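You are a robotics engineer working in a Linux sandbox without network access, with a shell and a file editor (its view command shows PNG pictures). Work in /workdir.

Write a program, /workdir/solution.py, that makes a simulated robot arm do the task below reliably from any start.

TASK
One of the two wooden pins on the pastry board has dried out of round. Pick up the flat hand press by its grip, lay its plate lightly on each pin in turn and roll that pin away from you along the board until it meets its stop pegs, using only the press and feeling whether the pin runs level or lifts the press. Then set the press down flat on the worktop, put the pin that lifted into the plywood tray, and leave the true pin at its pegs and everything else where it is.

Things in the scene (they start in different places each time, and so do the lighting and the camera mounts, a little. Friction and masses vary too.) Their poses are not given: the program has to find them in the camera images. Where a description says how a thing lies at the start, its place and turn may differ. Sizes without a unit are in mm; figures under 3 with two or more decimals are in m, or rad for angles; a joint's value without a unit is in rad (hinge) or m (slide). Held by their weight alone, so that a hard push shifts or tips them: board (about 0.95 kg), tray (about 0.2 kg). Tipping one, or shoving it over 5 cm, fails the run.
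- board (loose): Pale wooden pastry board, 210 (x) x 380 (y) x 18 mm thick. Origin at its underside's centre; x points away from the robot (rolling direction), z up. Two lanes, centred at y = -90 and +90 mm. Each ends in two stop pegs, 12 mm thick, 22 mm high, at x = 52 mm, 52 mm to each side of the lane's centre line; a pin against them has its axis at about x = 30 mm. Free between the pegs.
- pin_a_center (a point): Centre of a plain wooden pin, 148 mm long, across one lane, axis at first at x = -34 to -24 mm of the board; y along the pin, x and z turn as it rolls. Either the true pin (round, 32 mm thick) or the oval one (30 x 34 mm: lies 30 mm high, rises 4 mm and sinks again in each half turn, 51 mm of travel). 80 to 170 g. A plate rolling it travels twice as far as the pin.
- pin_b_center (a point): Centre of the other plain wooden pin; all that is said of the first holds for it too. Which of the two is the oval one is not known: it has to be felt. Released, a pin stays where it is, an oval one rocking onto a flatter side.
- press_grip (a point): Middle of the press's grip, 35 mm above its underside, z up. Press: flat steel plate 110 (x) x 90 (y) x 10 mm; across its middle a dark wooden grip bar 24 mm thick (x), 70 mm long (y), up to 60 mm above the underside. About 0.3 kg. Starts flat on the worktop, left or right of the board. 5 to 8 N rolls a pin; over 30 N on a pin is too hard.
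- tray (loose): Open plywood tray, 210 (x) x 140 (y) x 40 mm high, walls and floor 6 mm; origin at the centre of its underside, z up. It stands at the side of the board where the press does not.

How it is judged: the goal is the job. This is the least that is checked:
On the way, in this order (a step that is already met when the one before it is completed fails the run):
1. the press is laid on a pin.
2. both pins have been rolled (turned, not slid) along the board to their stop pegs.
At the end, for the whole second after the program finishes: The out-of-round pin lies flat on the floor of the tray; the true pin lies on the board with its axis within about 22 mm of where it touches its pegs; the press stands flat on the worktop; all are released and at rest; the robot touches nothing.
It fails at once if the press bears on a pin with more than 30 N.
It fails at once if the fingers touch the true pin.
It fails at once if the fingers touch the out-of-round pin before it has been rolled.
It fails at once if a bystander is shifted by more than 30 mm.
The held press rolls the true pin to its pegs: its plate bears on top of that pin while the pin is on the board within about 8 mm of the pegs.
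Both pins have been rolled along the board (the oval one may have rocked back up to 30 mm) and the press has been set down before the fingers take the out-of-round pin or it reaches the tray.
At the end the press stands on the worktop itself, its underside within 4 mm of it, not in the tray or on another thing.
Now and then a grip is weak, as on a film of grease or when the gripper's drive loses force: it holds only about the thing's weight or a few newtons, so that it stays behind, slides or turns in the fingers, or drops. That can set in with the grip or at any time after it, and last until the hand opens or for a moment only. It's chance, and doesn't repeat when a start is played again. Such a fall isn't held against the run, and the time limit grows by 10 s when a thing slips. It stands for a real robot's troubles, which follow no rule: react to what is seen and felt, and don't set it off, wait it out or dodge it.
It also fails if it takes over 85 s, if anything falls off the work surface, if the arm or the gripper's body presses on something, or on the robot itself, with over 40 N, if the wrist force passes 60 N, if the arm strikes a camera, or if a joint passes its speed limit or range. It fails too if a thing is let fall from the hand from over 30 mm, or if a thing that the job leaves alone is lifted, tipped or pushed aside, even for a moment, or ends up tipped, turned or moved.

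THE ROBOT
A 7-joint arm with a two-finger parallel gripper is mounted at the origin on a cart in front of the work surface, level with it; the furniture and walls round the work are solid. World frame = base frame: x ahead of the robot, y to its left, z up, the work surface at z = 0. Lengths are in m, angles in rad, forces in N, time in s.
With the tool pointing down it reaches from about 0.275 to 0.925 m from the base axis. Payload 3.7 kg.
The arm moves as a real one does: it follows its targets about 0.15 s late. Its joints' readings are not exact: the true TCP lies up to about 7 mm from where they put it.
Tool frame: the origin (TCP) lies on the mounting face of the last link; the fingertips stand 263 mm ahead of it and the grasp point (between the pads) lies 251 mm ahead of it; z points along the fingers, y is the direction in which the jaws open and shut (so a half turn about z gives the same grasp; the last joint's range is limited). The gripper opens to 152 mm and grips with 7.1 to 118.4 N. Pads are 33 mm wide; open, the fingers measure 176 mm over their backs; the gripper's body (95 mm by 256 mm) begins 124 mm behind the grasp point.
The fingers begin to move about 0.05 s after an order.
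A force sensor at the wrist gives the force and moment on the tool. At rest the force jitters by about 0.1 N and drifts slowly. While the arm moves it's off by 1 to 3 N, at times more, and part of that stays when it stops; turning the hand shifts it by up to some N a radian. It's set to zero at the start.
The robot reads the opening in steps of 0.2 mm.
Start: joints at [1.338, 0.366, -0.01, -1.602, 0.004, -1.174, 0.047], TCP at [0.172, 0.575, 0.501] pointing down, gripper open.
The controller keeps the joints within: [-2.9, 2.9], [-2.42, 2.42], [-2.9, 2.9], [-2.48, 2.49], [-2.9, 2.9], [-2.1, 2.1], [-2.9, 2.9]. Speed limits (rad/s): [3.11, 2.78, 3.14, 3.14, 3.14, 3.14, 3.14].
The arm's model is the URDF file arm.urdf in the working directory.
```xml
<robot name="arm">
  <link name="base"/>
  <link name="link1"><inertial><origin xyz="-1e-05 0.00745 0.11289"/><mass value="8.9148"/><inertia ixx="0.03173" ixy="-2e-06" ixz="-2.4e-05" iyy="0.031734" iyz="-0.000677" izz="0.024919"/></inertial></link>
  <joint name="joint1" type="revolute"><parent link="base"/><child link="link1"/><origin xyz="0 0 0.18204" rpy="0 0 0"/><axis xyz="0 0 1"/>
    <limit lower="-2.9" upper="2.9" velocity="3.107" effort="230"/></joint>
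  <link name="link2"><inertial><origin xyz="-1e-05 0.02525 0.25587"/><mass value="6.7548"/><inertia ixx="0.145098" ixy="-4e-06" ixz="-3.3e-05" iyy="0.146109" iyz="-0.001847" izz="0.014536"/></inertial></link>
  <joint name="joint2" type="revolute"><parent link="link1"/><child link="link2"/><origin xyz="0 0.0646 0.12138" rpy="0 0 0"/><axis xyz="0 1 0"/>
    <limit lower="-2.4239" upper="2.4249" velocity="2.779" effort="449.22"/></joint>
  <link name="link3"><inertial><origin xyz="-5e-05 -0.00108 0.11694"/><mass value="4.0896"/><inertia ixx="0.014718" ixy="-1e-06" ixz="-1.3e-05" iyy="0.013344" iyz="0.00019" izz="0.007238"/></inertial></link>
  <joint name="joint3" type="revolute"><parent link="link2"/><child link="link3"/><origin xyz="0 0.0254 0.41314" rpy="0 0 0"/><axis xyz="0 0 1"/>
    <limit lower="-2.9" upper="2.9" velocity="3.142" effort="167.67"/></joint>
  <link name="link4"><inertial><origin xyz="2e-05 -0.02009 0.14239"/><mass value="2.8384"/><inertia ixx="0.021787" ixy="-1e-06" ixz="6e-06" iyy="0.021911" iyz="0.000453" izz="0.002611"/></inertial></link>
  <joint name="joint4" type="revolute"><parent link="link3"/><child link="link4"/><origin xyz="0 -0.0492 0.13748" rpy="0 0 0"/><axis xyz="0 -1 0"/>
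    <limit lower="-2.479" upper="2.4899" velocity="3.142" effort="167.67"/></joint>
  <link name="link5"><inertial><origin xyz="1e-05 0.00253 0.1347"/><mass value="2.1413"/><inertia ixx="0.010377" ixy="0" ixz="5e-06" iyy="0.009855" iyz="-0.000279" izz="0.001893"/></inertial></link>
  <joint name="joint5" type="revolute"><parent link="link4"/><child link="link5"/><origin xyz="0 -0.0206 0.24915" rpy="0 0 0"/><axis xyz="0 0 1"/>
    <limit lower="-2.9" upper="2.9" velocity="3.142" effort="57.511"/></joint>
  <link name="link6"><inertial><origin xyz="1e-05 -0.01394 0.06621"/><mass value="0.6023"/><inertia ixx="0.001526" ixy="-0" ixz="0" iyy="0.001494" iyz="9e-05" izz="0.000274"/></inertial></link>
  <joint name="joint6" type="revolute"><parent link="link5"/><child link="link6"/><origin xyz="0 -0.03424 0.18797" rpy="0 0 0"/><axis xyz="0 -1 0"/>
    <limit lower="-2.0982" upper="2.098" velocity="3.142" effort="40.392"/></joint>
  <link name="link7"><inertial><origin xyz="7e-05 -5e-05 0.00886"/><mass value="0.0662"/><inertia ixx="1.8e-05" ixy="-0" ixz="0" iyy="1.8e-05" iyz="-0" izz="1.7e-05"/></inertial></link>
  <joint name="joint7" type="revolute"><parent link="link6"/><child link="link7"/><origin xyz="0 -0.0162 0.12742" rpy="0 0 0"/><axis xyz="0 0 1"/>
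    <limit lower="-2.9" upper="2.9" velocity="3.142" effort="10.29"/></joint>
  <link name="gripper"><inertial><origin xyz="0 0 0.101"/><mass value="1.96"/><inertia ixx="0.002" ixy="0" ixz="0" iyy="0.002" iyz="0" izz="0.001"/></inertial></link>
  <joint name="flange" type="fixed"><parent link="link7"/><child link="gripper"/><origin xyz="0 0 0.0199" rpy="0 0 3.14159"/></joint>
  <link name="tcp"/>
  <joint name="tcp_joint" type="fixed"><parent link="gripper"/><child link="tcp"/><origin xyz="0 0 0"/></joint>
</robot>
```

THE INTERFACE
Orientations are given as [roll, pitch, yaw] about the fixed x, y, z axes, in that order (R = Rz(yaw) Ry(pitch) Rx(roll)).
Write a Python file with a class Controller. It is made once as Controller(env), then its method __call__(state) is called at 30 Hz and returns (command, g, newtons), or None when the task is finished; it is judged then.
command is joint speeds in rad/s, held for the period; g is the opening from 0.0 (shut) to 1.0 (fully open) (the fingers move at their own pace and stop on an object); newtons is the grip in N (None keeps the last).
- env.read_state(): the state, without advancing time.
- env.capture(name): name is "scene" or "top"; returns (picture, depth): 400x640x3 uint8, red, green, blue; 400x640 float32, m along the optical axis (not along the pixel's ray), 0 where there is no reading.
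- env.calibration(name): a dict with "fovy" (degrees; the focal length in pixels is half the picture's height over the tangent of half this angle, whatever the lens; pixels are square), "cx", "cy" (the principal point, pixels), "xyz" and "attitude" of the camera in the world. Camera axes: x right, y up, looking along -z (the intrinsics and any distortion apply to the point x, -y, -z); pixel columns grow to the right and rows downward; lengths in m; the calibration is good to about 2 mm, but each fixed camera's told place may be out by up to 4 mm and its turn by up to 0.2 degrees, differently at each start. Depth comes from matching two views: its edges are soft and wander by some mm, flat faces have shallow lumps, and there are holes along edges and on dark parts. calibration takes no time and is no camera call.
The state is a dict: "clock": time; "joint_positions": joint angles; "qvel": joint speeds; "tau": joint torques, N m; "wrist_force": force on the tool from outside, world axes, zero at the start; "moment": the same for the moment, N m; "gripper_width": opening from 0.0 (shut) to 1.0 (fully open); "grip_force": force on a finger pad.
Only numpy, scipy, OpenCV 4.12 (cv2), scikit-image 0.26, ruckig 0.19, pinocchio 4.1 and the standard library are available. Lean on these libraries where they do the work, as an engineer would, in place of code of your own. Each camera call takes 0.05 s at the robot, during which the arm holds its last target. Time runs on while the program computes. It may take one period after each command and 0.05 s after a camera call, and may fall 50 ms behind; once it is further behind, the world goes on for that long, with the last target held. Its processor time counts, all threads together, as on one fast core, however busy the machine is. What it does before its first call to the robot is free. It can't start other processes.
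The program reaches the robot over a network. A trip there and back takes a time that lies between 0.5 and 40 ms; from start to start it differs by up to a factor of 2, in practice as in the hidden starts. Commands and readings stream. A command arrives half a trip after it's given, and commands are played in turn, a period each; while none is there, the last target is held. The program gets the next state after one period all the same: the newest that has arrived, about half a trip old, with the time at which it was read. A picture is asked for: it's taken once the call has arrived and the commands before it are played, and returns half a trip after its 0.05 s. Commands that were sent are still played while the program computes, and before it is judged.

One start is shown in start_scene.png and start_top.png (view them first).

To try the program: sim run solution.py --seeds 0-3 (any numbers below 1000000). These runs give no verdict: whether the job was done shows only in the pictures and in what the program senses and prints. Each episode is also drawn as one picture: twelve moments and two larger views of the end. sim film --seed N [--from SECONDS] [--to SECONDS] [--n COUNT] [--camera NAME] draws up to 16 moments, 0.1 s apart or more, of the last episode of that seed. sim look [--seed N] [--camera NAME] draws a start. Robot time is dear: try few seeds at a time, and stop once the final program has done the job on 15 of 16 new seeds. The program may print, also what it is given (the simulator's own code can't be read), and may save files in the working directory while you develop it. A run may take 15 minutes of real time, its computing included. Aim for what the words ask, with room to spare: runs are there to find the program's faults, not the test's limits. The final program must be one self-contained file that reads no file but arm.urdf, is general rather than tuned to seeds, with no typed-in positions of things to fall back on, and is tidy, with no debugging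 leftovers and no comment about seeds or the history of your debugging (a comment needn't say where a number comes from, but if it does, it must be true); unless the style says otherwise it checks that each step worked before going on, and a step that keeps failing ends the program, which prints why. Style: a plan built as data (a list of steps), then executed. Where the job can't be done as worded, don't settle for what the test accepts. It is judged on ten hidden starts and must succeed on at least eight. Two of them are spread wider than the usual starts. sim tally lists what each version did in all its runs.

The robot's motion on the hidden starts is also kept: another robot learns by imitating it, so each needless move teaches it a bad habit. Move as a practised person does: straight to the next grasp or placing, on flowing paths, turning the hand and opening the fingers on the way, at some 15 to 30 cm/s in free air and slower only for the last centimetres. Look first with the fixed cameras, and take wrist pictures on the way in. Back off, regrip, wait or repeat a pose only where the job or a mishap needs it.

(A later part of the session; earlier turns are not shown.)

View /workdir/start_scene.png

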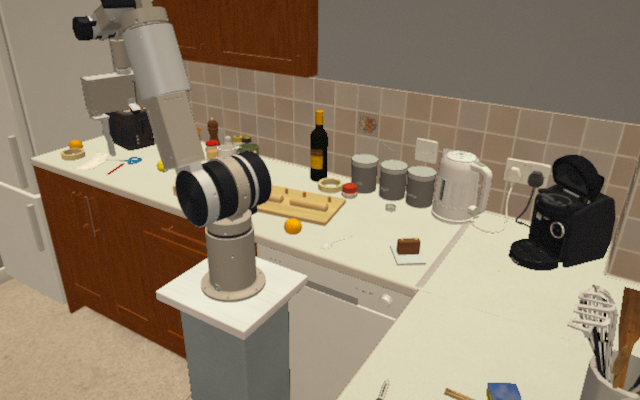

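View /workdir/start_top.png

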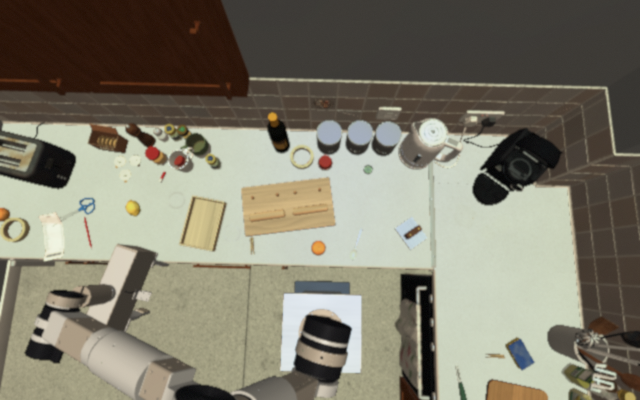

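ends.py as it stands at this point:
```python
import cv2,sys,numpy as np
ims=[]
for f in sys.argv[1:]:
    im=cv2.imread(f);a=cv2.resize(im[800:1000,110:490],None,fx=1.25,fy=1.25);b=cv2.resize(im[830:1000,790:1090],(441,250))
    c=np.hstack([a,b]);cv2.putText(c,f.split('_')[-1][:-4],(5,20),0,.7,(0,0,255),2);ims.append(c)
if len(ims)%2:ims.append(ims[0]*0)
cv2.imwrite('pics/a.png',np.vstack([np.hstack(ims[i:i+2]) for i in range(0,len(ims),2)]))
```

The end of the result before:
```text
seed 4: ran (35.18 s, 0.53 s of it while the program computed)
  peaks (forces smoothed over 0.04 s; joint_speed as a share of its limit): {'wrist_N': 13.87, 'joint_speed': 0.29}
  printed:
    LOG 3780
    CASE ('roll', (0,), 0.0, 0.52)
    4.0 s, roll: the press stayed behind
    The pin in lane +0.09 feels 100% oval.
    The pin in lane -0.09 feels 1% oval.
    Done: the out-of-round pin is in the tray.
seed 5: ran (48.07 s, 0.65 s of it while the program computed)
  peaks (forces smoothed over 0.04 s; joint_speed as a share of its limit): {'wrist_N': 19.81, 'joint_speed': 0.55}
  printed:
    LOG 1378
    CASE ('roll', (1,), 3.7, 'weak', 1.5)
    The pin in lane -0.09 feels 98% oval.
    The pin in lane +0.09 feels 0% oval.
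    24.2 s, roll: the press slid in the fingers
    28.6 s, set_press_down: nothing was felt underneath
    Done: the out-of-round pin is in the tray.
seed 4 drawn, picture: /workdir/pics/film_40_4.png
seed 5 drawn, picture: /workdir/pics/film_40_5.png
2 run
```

```bash
cd /workdir && python ends.py pics/film_40_4.png pics/film_40_5.png; sim tally | tail -3; python plot.py data/log_1378.pkl 16 32 pics/p.png
```

View /workdir/pics/film_40_5.png

View /workdir/pics/p.png

```text
version 10, dev.py: 2 runs, on seeds 4-5; peak wrist force 20 N, highest fall 2 mm, largest shift of a thing to be left alone 26 mm
version 11, dev.py: 2 runs, on seeds 4-5; peak wrist force 20 N, highest fall 6 mm, largest shift of a thing to be left alone 0 mm
The program as it stands hasn't run.
```

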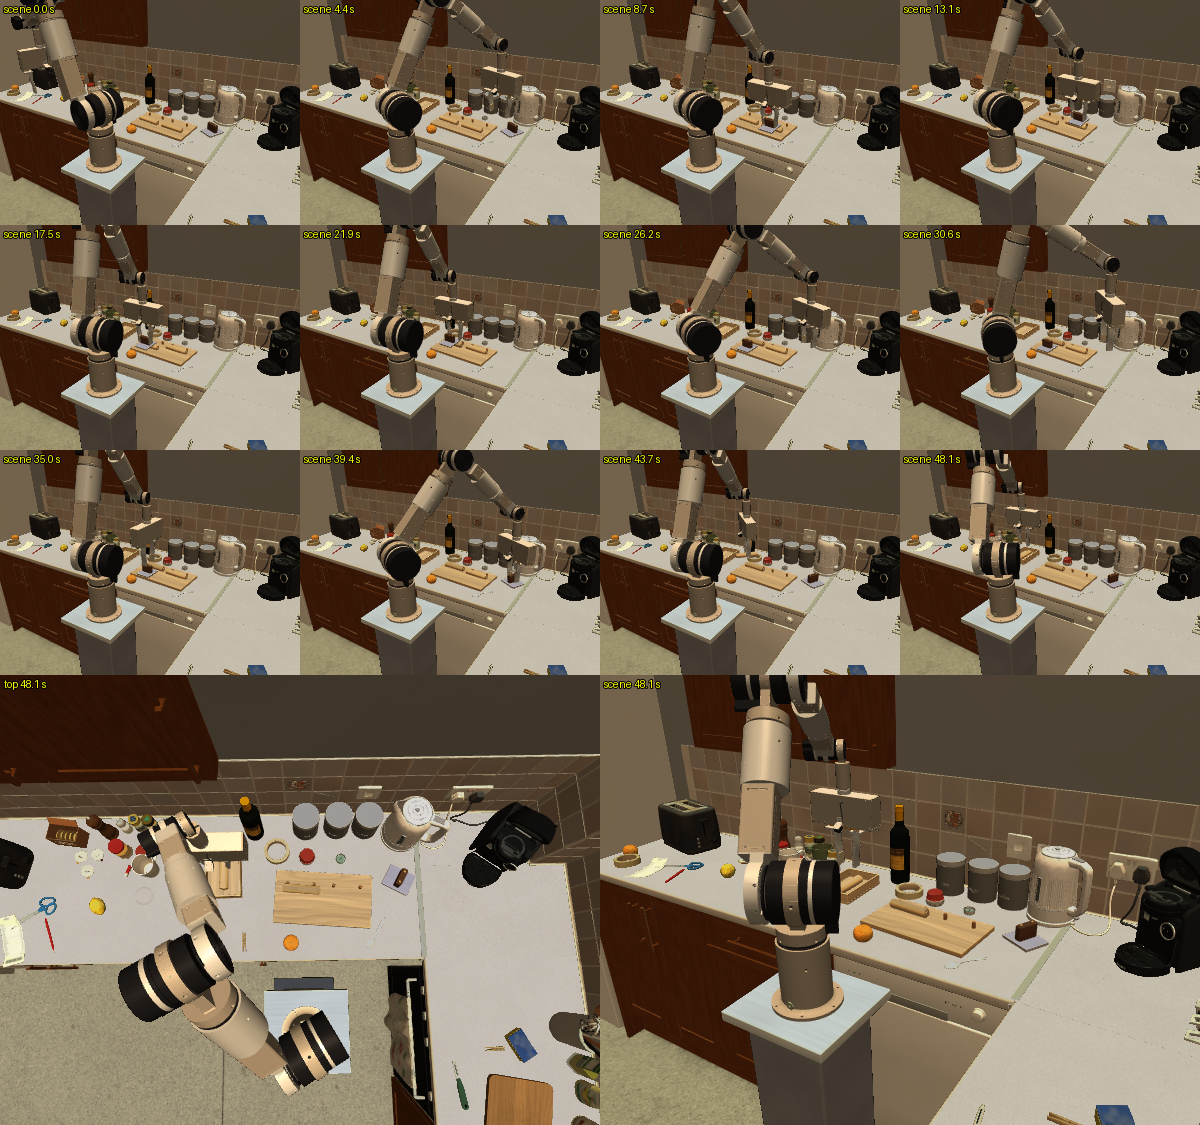

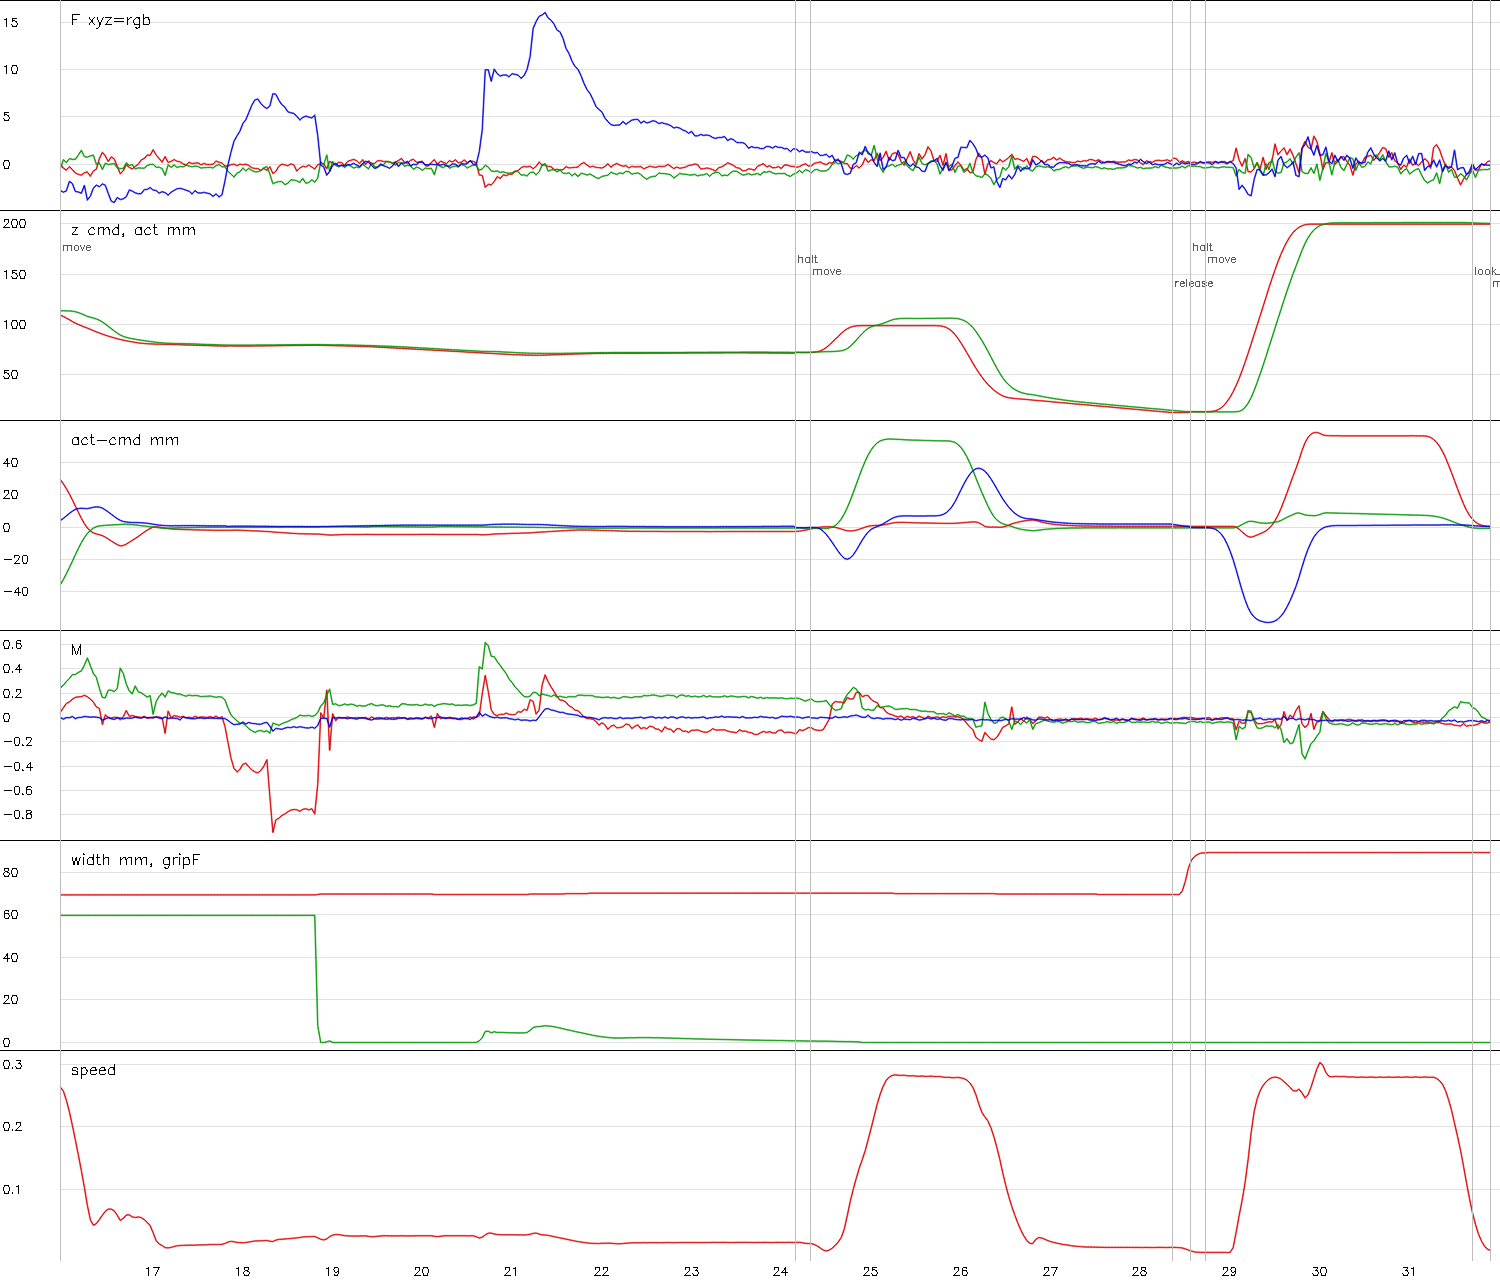

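```bash
cd /workdir && sim run solution.py --seeds 100-107
```

```text
seed 100: ran (33.98 s, 0.42 s of it while the program computed)
  peaks (forces smoothed over 0.04 s; joint_speed as a share of its limit): {'wrist_N': 11.79, 'joint_speed': 0.36}
  printed:
    The pin in lane -0.09 feels 100% oval.
    The pin in lane +0.09 feels 1% oval.
    Done: the out-of-round pin is in the tray.
seed 101: ran (31.75 s, 0.38 s of it while the program computed)
  peaks (forces smoothed over 0.04 s; joint_speed as a share of its limit): {'wrist_N': 18.0, 'joint_speed': 0.22}
  printed:
    The pin in lane +0.09 feels 100% oval.
    The pin in lane -0.09 feels 1% oval.
    Done: the out-of-round pin is in the tray.
seed 102: ran (35.45 s, 0.41 s of it while the program computed)
  peaks (forces smoothed over 0.04 s; joint_speed as a share of its limit): {'wrist_N': 8.59, 'joint_speed': 0.47}
  printed:
    The pin in lane -0.09 feels 1% oval.
    The pin in lane +0.09 feels 100% oval.
    Done: the out-of-round pin is in the tray.
seed 103: ran (33.71 s, 0.42 s of it while the program computed)
  peaks (forces smoothed over 0.04 s; joint_speed as a share of its limit): {'wrist_N': 17.33, 'joint_speed': 0.24}
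  printed:
    The pin in lane -0.09 feels 100% oval.
    The pin in lane +0.09 feels 1% oval.
    Done: the out-of-round pin is in the tray.
seed 104: ran (32.25 s, 0.39 s of it while the program computed)
  peaks (forces smoothed over 0.04 s; joint_speed as a share of its limit): {'wrist_N': 20.82, 'joint_speed': 0.48}
  printed:
    The pin in lane +0.09 feels 0% oval.
    The pin in lane -0.09 feels 100% oval.
    Done: the out-of-round pin is in the tray.
seed 105: ran (35.27 s, 0.41 s of it while the program computed)
  peaks (forces smoothed over 0.04 s; joint_speed as a share of its limit): {'wrist_N': 13.54, 'joint_speed': 0.58}
  printed:
    The pin in lane -0.09 feels 2% oval.
    The pin in lane +0.09 feels 100% oval.
    Done: the out-of-round pin is in the tray.
seed 106: ran (33.98 s, 0.41 s of it while the program computed)
  peaks (forces smoothed over 0.04 s; joint_speed as a share of its limit): {'wrist_N': 15.19, 'joint_speed': 0.29}
  printed:
    The pin in lane -0.09 feels 100% oval.
    The pin in lane +0.09 feels 2% oval.
    Done: the out-of-round pin is in the tray.
seed 107: ran (33.67 s, 0.38 s of it while the program computed)
  peaks (forces smoothed over 0.04 s; joint_speed as a share of its limit): {'wrist_N': 10.03, 'joint_speed': 0.32}
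  printed:
    The pin in lane +0.09 feels 100% oval.
    The pin in lane -0.09 feels 1% oval.
    Done: the out-of-round pin is in the tray.
seed 100 drawn, picture: /workdir/pics/film_48_100.png
seed 101 drawn, picture: /workdir/pics/film_48_101.png
seed 102 drawn, picture: /workdir/pics/film_48_102.png
seed 103 drawn, picture: /workdir/pics/film_48_103.png
seed 104 drawn, picture: /workdir/pics/film_48_104.png
seed 105 drawn, picture: /workdir/pics/film_48_105.png
seed 106 drawn, picture: /workdir/pics/film_48_106.png
seed 107 drawn, picture: /workdir/pics/film_48_107.png
8 run
```

```bash
cd /workdir && python ends.py pics/film_48_10*.png; sim tally | tail -2
```

View /workdir/pics/a.png

```text
version 11, dev.py: 2 runs, on seeds 4-5; peak wrist force 20 N, highest fall 6 mm, largest shift of a thing to be left alone 0 mm
version 12, solution.py as it stands: 8 runs, on seeds 100-107; peak wrist force 21 N, highest fall 0 mm, largest shift of a thing to be left alone 0 mm
```

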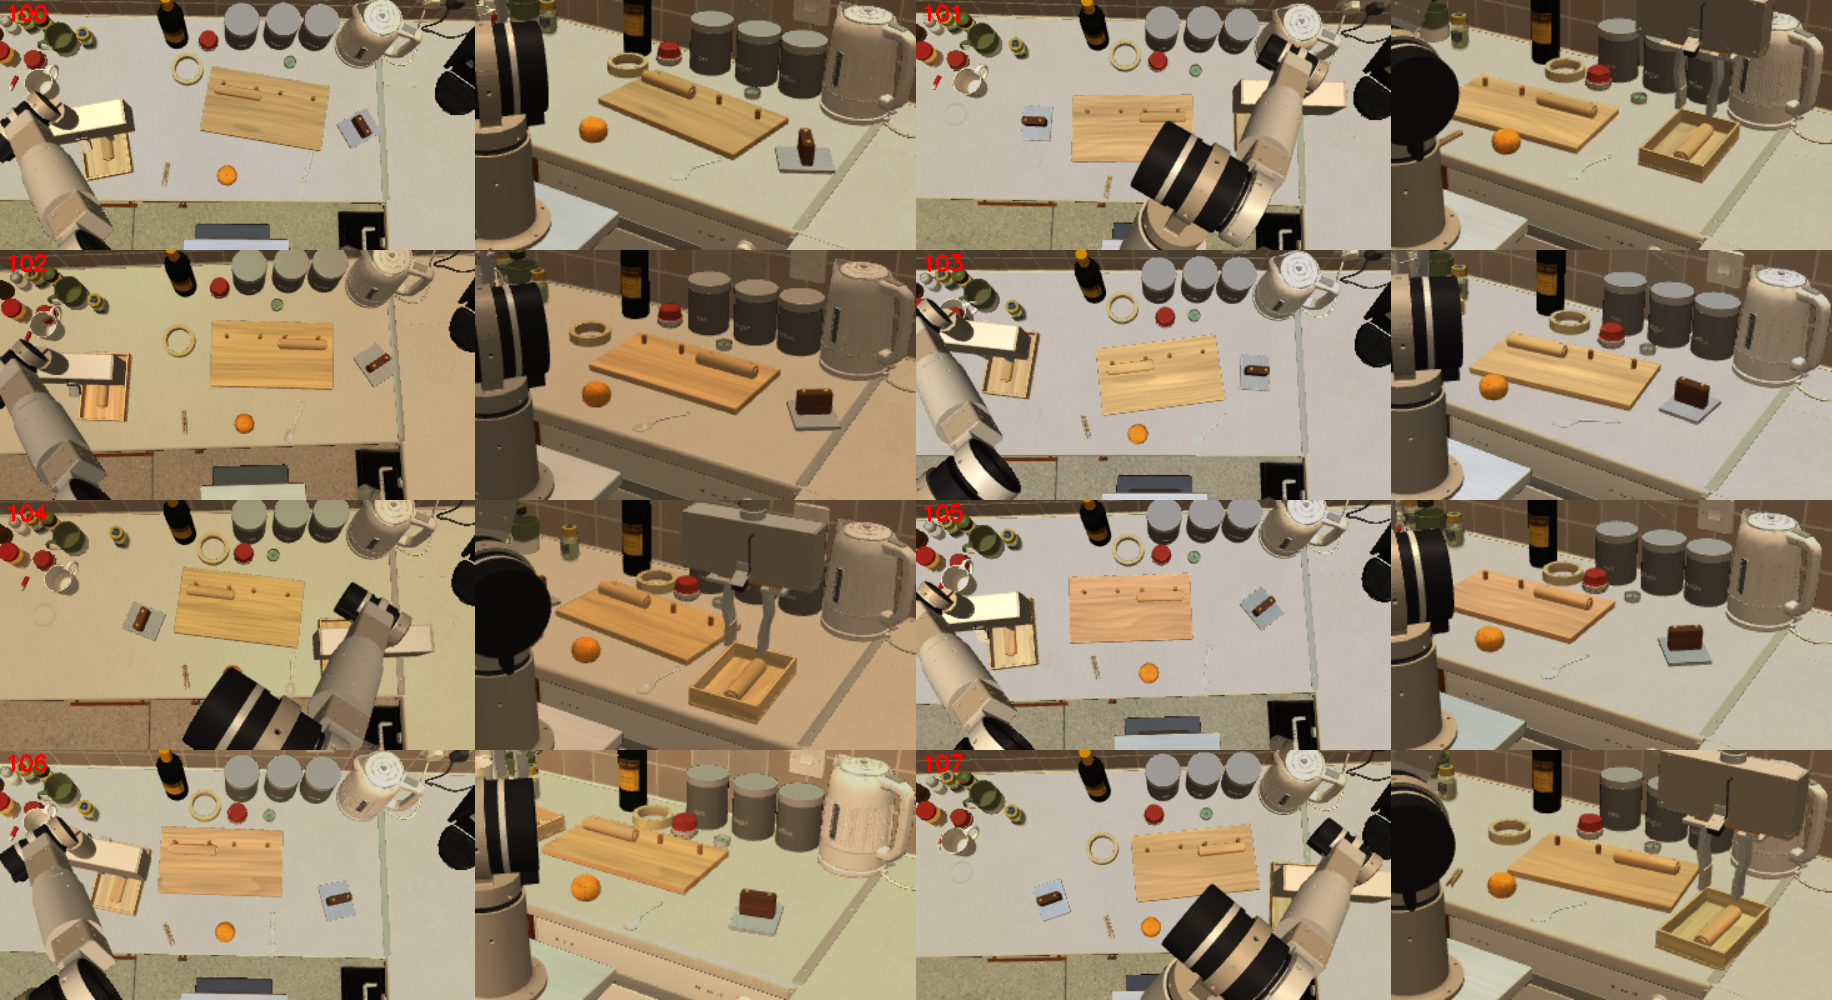

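```bash
cd /workdir && cat solution.py wrap.py > dev.py && sim run dev.py --seeds 104 | tee out.txt; id=$(grep -o 'LOG [0-9]*' out.txt | cut -d' ' -f2); python plot.py data/log_$id.pkl 2 33 pics/p.png
```

View /workdir/pics/p.png

```text
seed 104: ran (32.4 s, 0.51 s of it while the program computed)
  peaks (forces smoothed over 0.04 s; joint_speed as a share of its limit): {'wrist_N': 27.32, 'joint_speed': 0.48}
  printed:
    LOG 0580
    The pin in lane +0.09 feels 0% oval.
    The pin in lane -0.09 feels 100% oval.
    Done: the out-of-round pin is in the tray.
seed 104 drawn, picture: /workdir/pics/film_49_104.png
1 run
```

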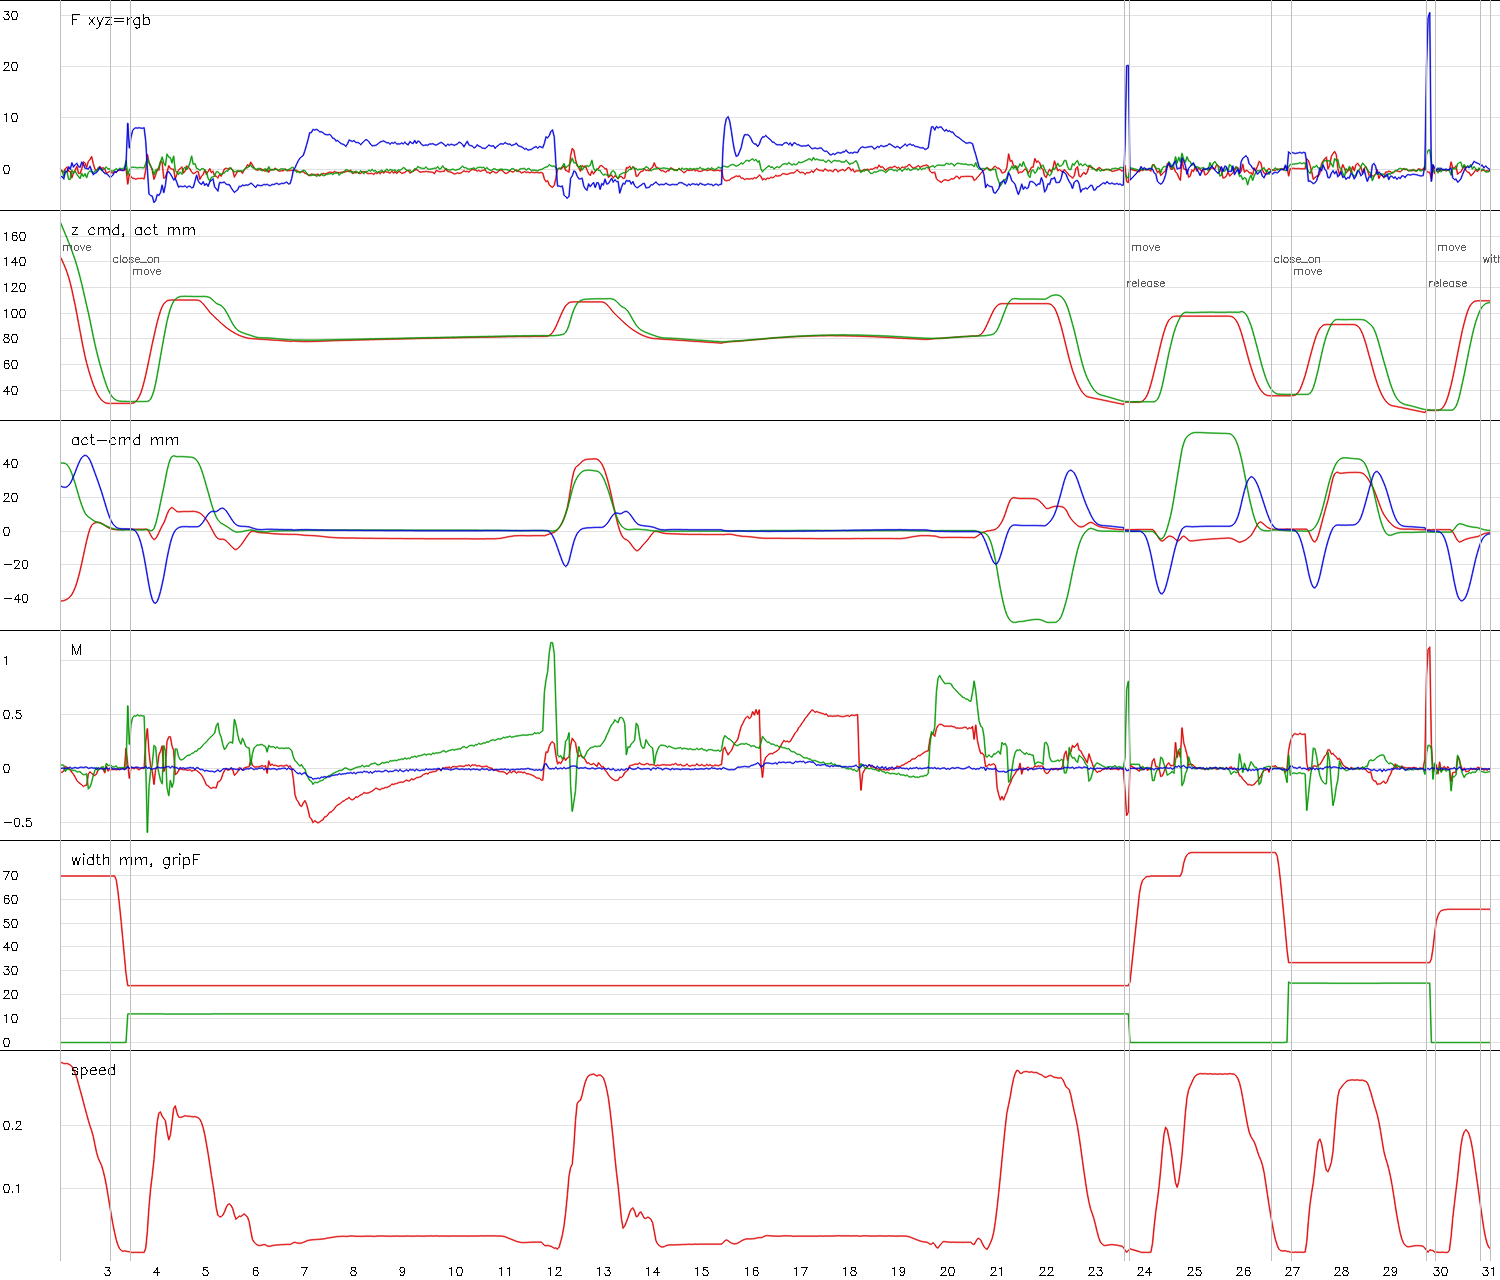

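```bash
cd /workdir && sim run solution.py --seeds 108-115; python ends.py $(ls pics/film_*_10[89].png pics/film_*_11[0-5].png); sim tally | tail -3
```

View /workdir/pics/a.png

```text
seed 108: ran (33.68 s, 0.38 s of it while the program computed)
  peaks (forces smoothed over 0.04 s; joint_speed as a share of its limit): {'wrist_N': 13.08, 'joint_speed': 0.38}
  printed:
    The pin in lane +0.09 feels 100% oval.
    The pin in lane -0.09 feels 1% oval.
    Done: the out-of-round pin is in the tray.
seed 109: ran (32.85 s, 0.42 s of it while the program computed)
  peaks (forces smoothed over 0.04 s; joint_speed as a share of its limit): {'wrist_N': 14.8, 'joint_speed': 0.37}
  printed:
    The pin in lane +0.09 feels 1% oval.
    The pin in lane -0.09 feels 100% oval.
    Done: the out-of-round pin is in the tray.
seed 110: ran (35.63 s, 0.41 s of it while the program computed)
  peaks (forces smoothed over 0.04 s; joint_speed as a share of its limit): {'wrist_N': 16.08, 'joint_speed': 0.48}
  printed:
    The pin in lane -0.09 feels 100% oval.
    The pin in lane +0.09 feels 1% oval.
    Done: the out-of-round pin is in the tray.
seed 111: ran (31.87 s, 0.38 s of it while the program computed)
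  peaks (forces smoothed over 0.04 s; joint_speed as a share of its limit): {'wrist_N': 20.98, 'joint_speed': 0.42}
  printed:
    The pin in lane +0.09 feels 100% oval.
    The pin in lane -0.09 feels 1% oval.
    Done: the out-of-round pin is in the tray.
seed 112: ran (32.96 s, 0.35 s of it while the program computed)
  peaks (forces smoothed over 0.04 s; joint_speed as a share of its limit): {'wrist_N': 15.0, 'joint_speed': 0.25}
  printed:
    The pin in lane +0.09 feels 100% oval.
    The pin in lane -0.09 feels 0% oval.
    Done: the out-of-round pin is in the tray.
seed 113: ran (34.79 s, 0.38 s of it while the program computed)
  peaks (forces smoothed over 0.04 s; joint_speed as a share of its limit): {'wrist_N': 14.95, 'joint_speed': 0.54}
  printed:
    The pin in lane -0.09 feels 1% oval.
    The pin in lane +0.09 feels 100% oval.
    Done: the out-of-round pin is in the tray.
seed 114: ran (32.31 s, 0.36 s of it while the program computed)
  peaks (forces smoothed over 0.04 s; joint_speed as a share of its limit): {'wrist_N': 19.31, 'joint_speed': 0.4}
  printed:
    The pin in lane +0.09 feels 0% oval.
    The pin in lane -0.09 feels 100% oval.
    Done: the out-of-round pin is in the tray.
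seed 115: ran (35.51 s, 0.42 s of it while the program computed)
  peaks (forces smoothed over 0.04 s; joint_speed as a share of its limit): {'wrist_N': 10.86, 'joint_speed': 0.3}
  printed:
    The pin in lane -0.09 feels 1% oval.
    The pin in lane +0.09 feels 100% oval.
    Done: the out-of-round pin is in the tray.
seed 108 drawn, picture: /workdir/pics/film_57_108.png
seed 109 drawn, picture: /workdir/pics/film_57_109.png
seed 110 drawn, picture: /workdir/pics/film_57_110.png
seed 111 drawn, picture: /workdir/pics/film_57_111.png
seed 112 drawn, picture: /workdir/pics/film_57_112.png
seed 113 drawn, picture: /workdir/pics/film_57_113.png
seed 114 drawn, picture: /workdir/pics/film_57_114.png
seed 115 drawn, picture: /workdir/pics/film_57_115.png
8 run
version 11, dev.py: 2 runs, on seeds 4-5; peak wrist force 20 N, highest fall 6 mm, largest shift of a thing to be left alone 0 mm
version 12, solution.py as it stands: 16 runs, on seeds 100-115; peak wrist force 21 N, highest fall 0 mm, largest shift of a thing to be left alone 0 mm
version 13, dev.py: 1 runs, on seeds 104; peak wrist force 27 N, highest fall 0 mm, largest shift of a thing to be left alone 0 mm
```

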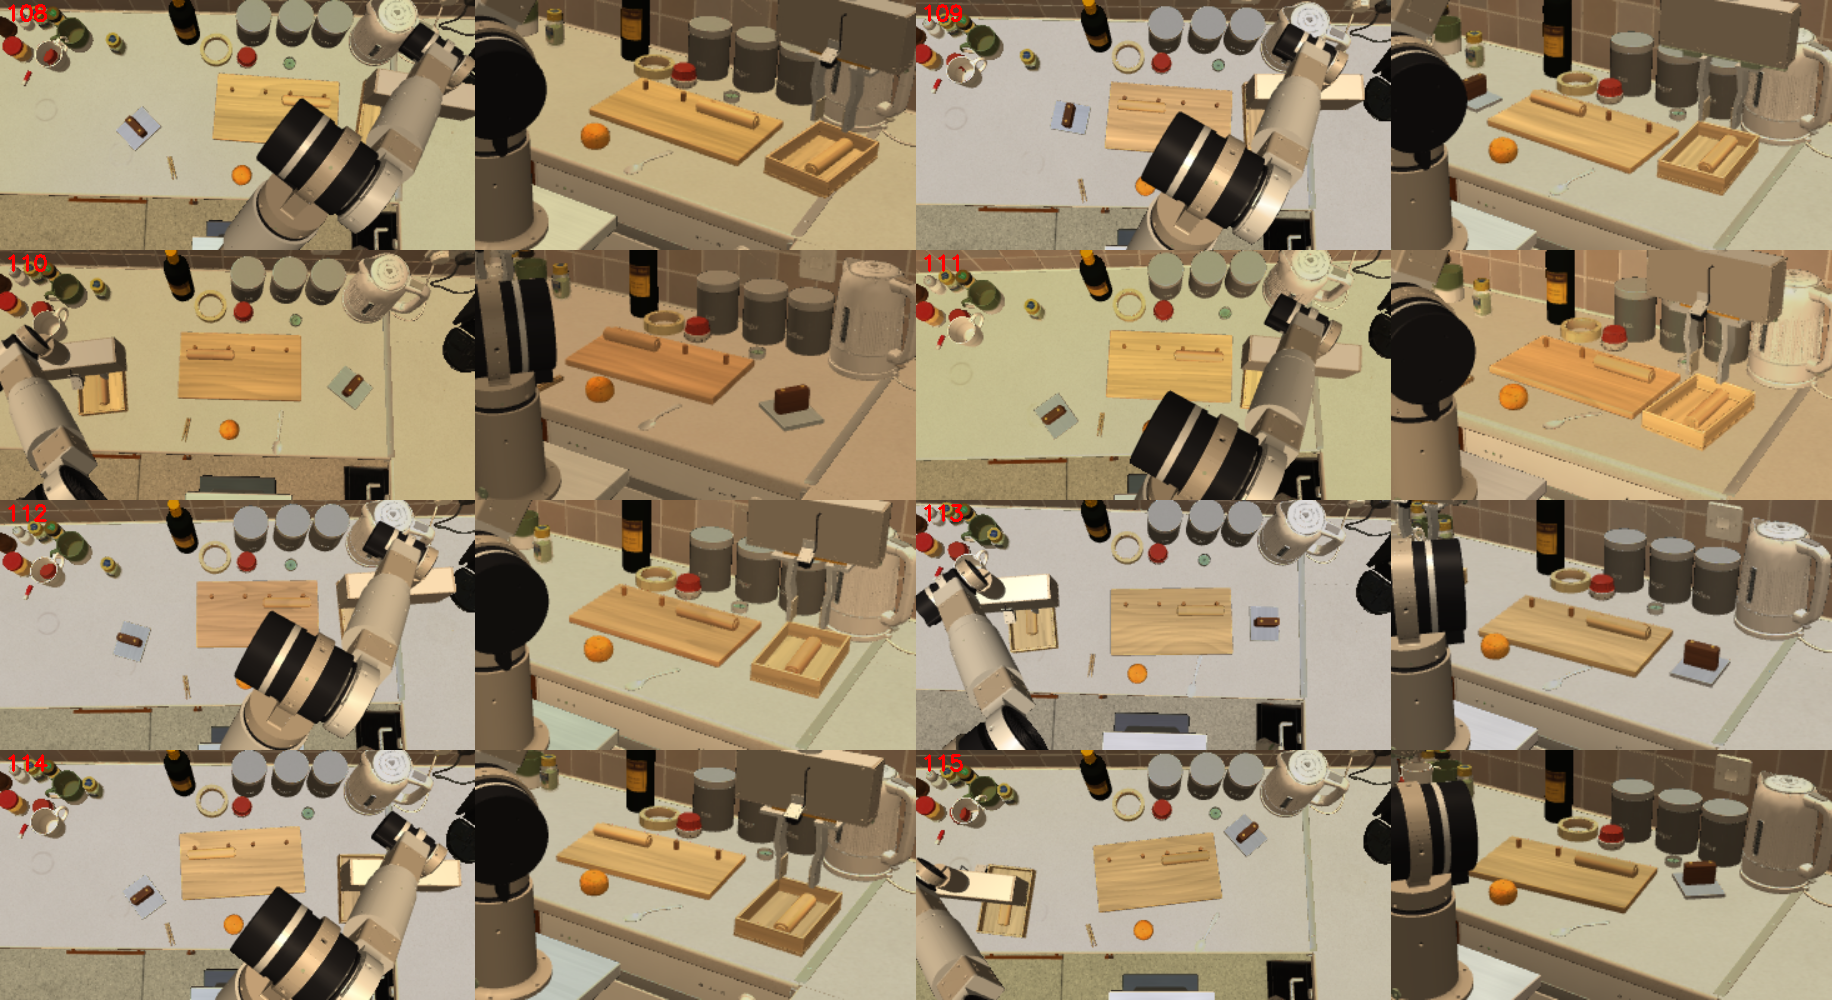

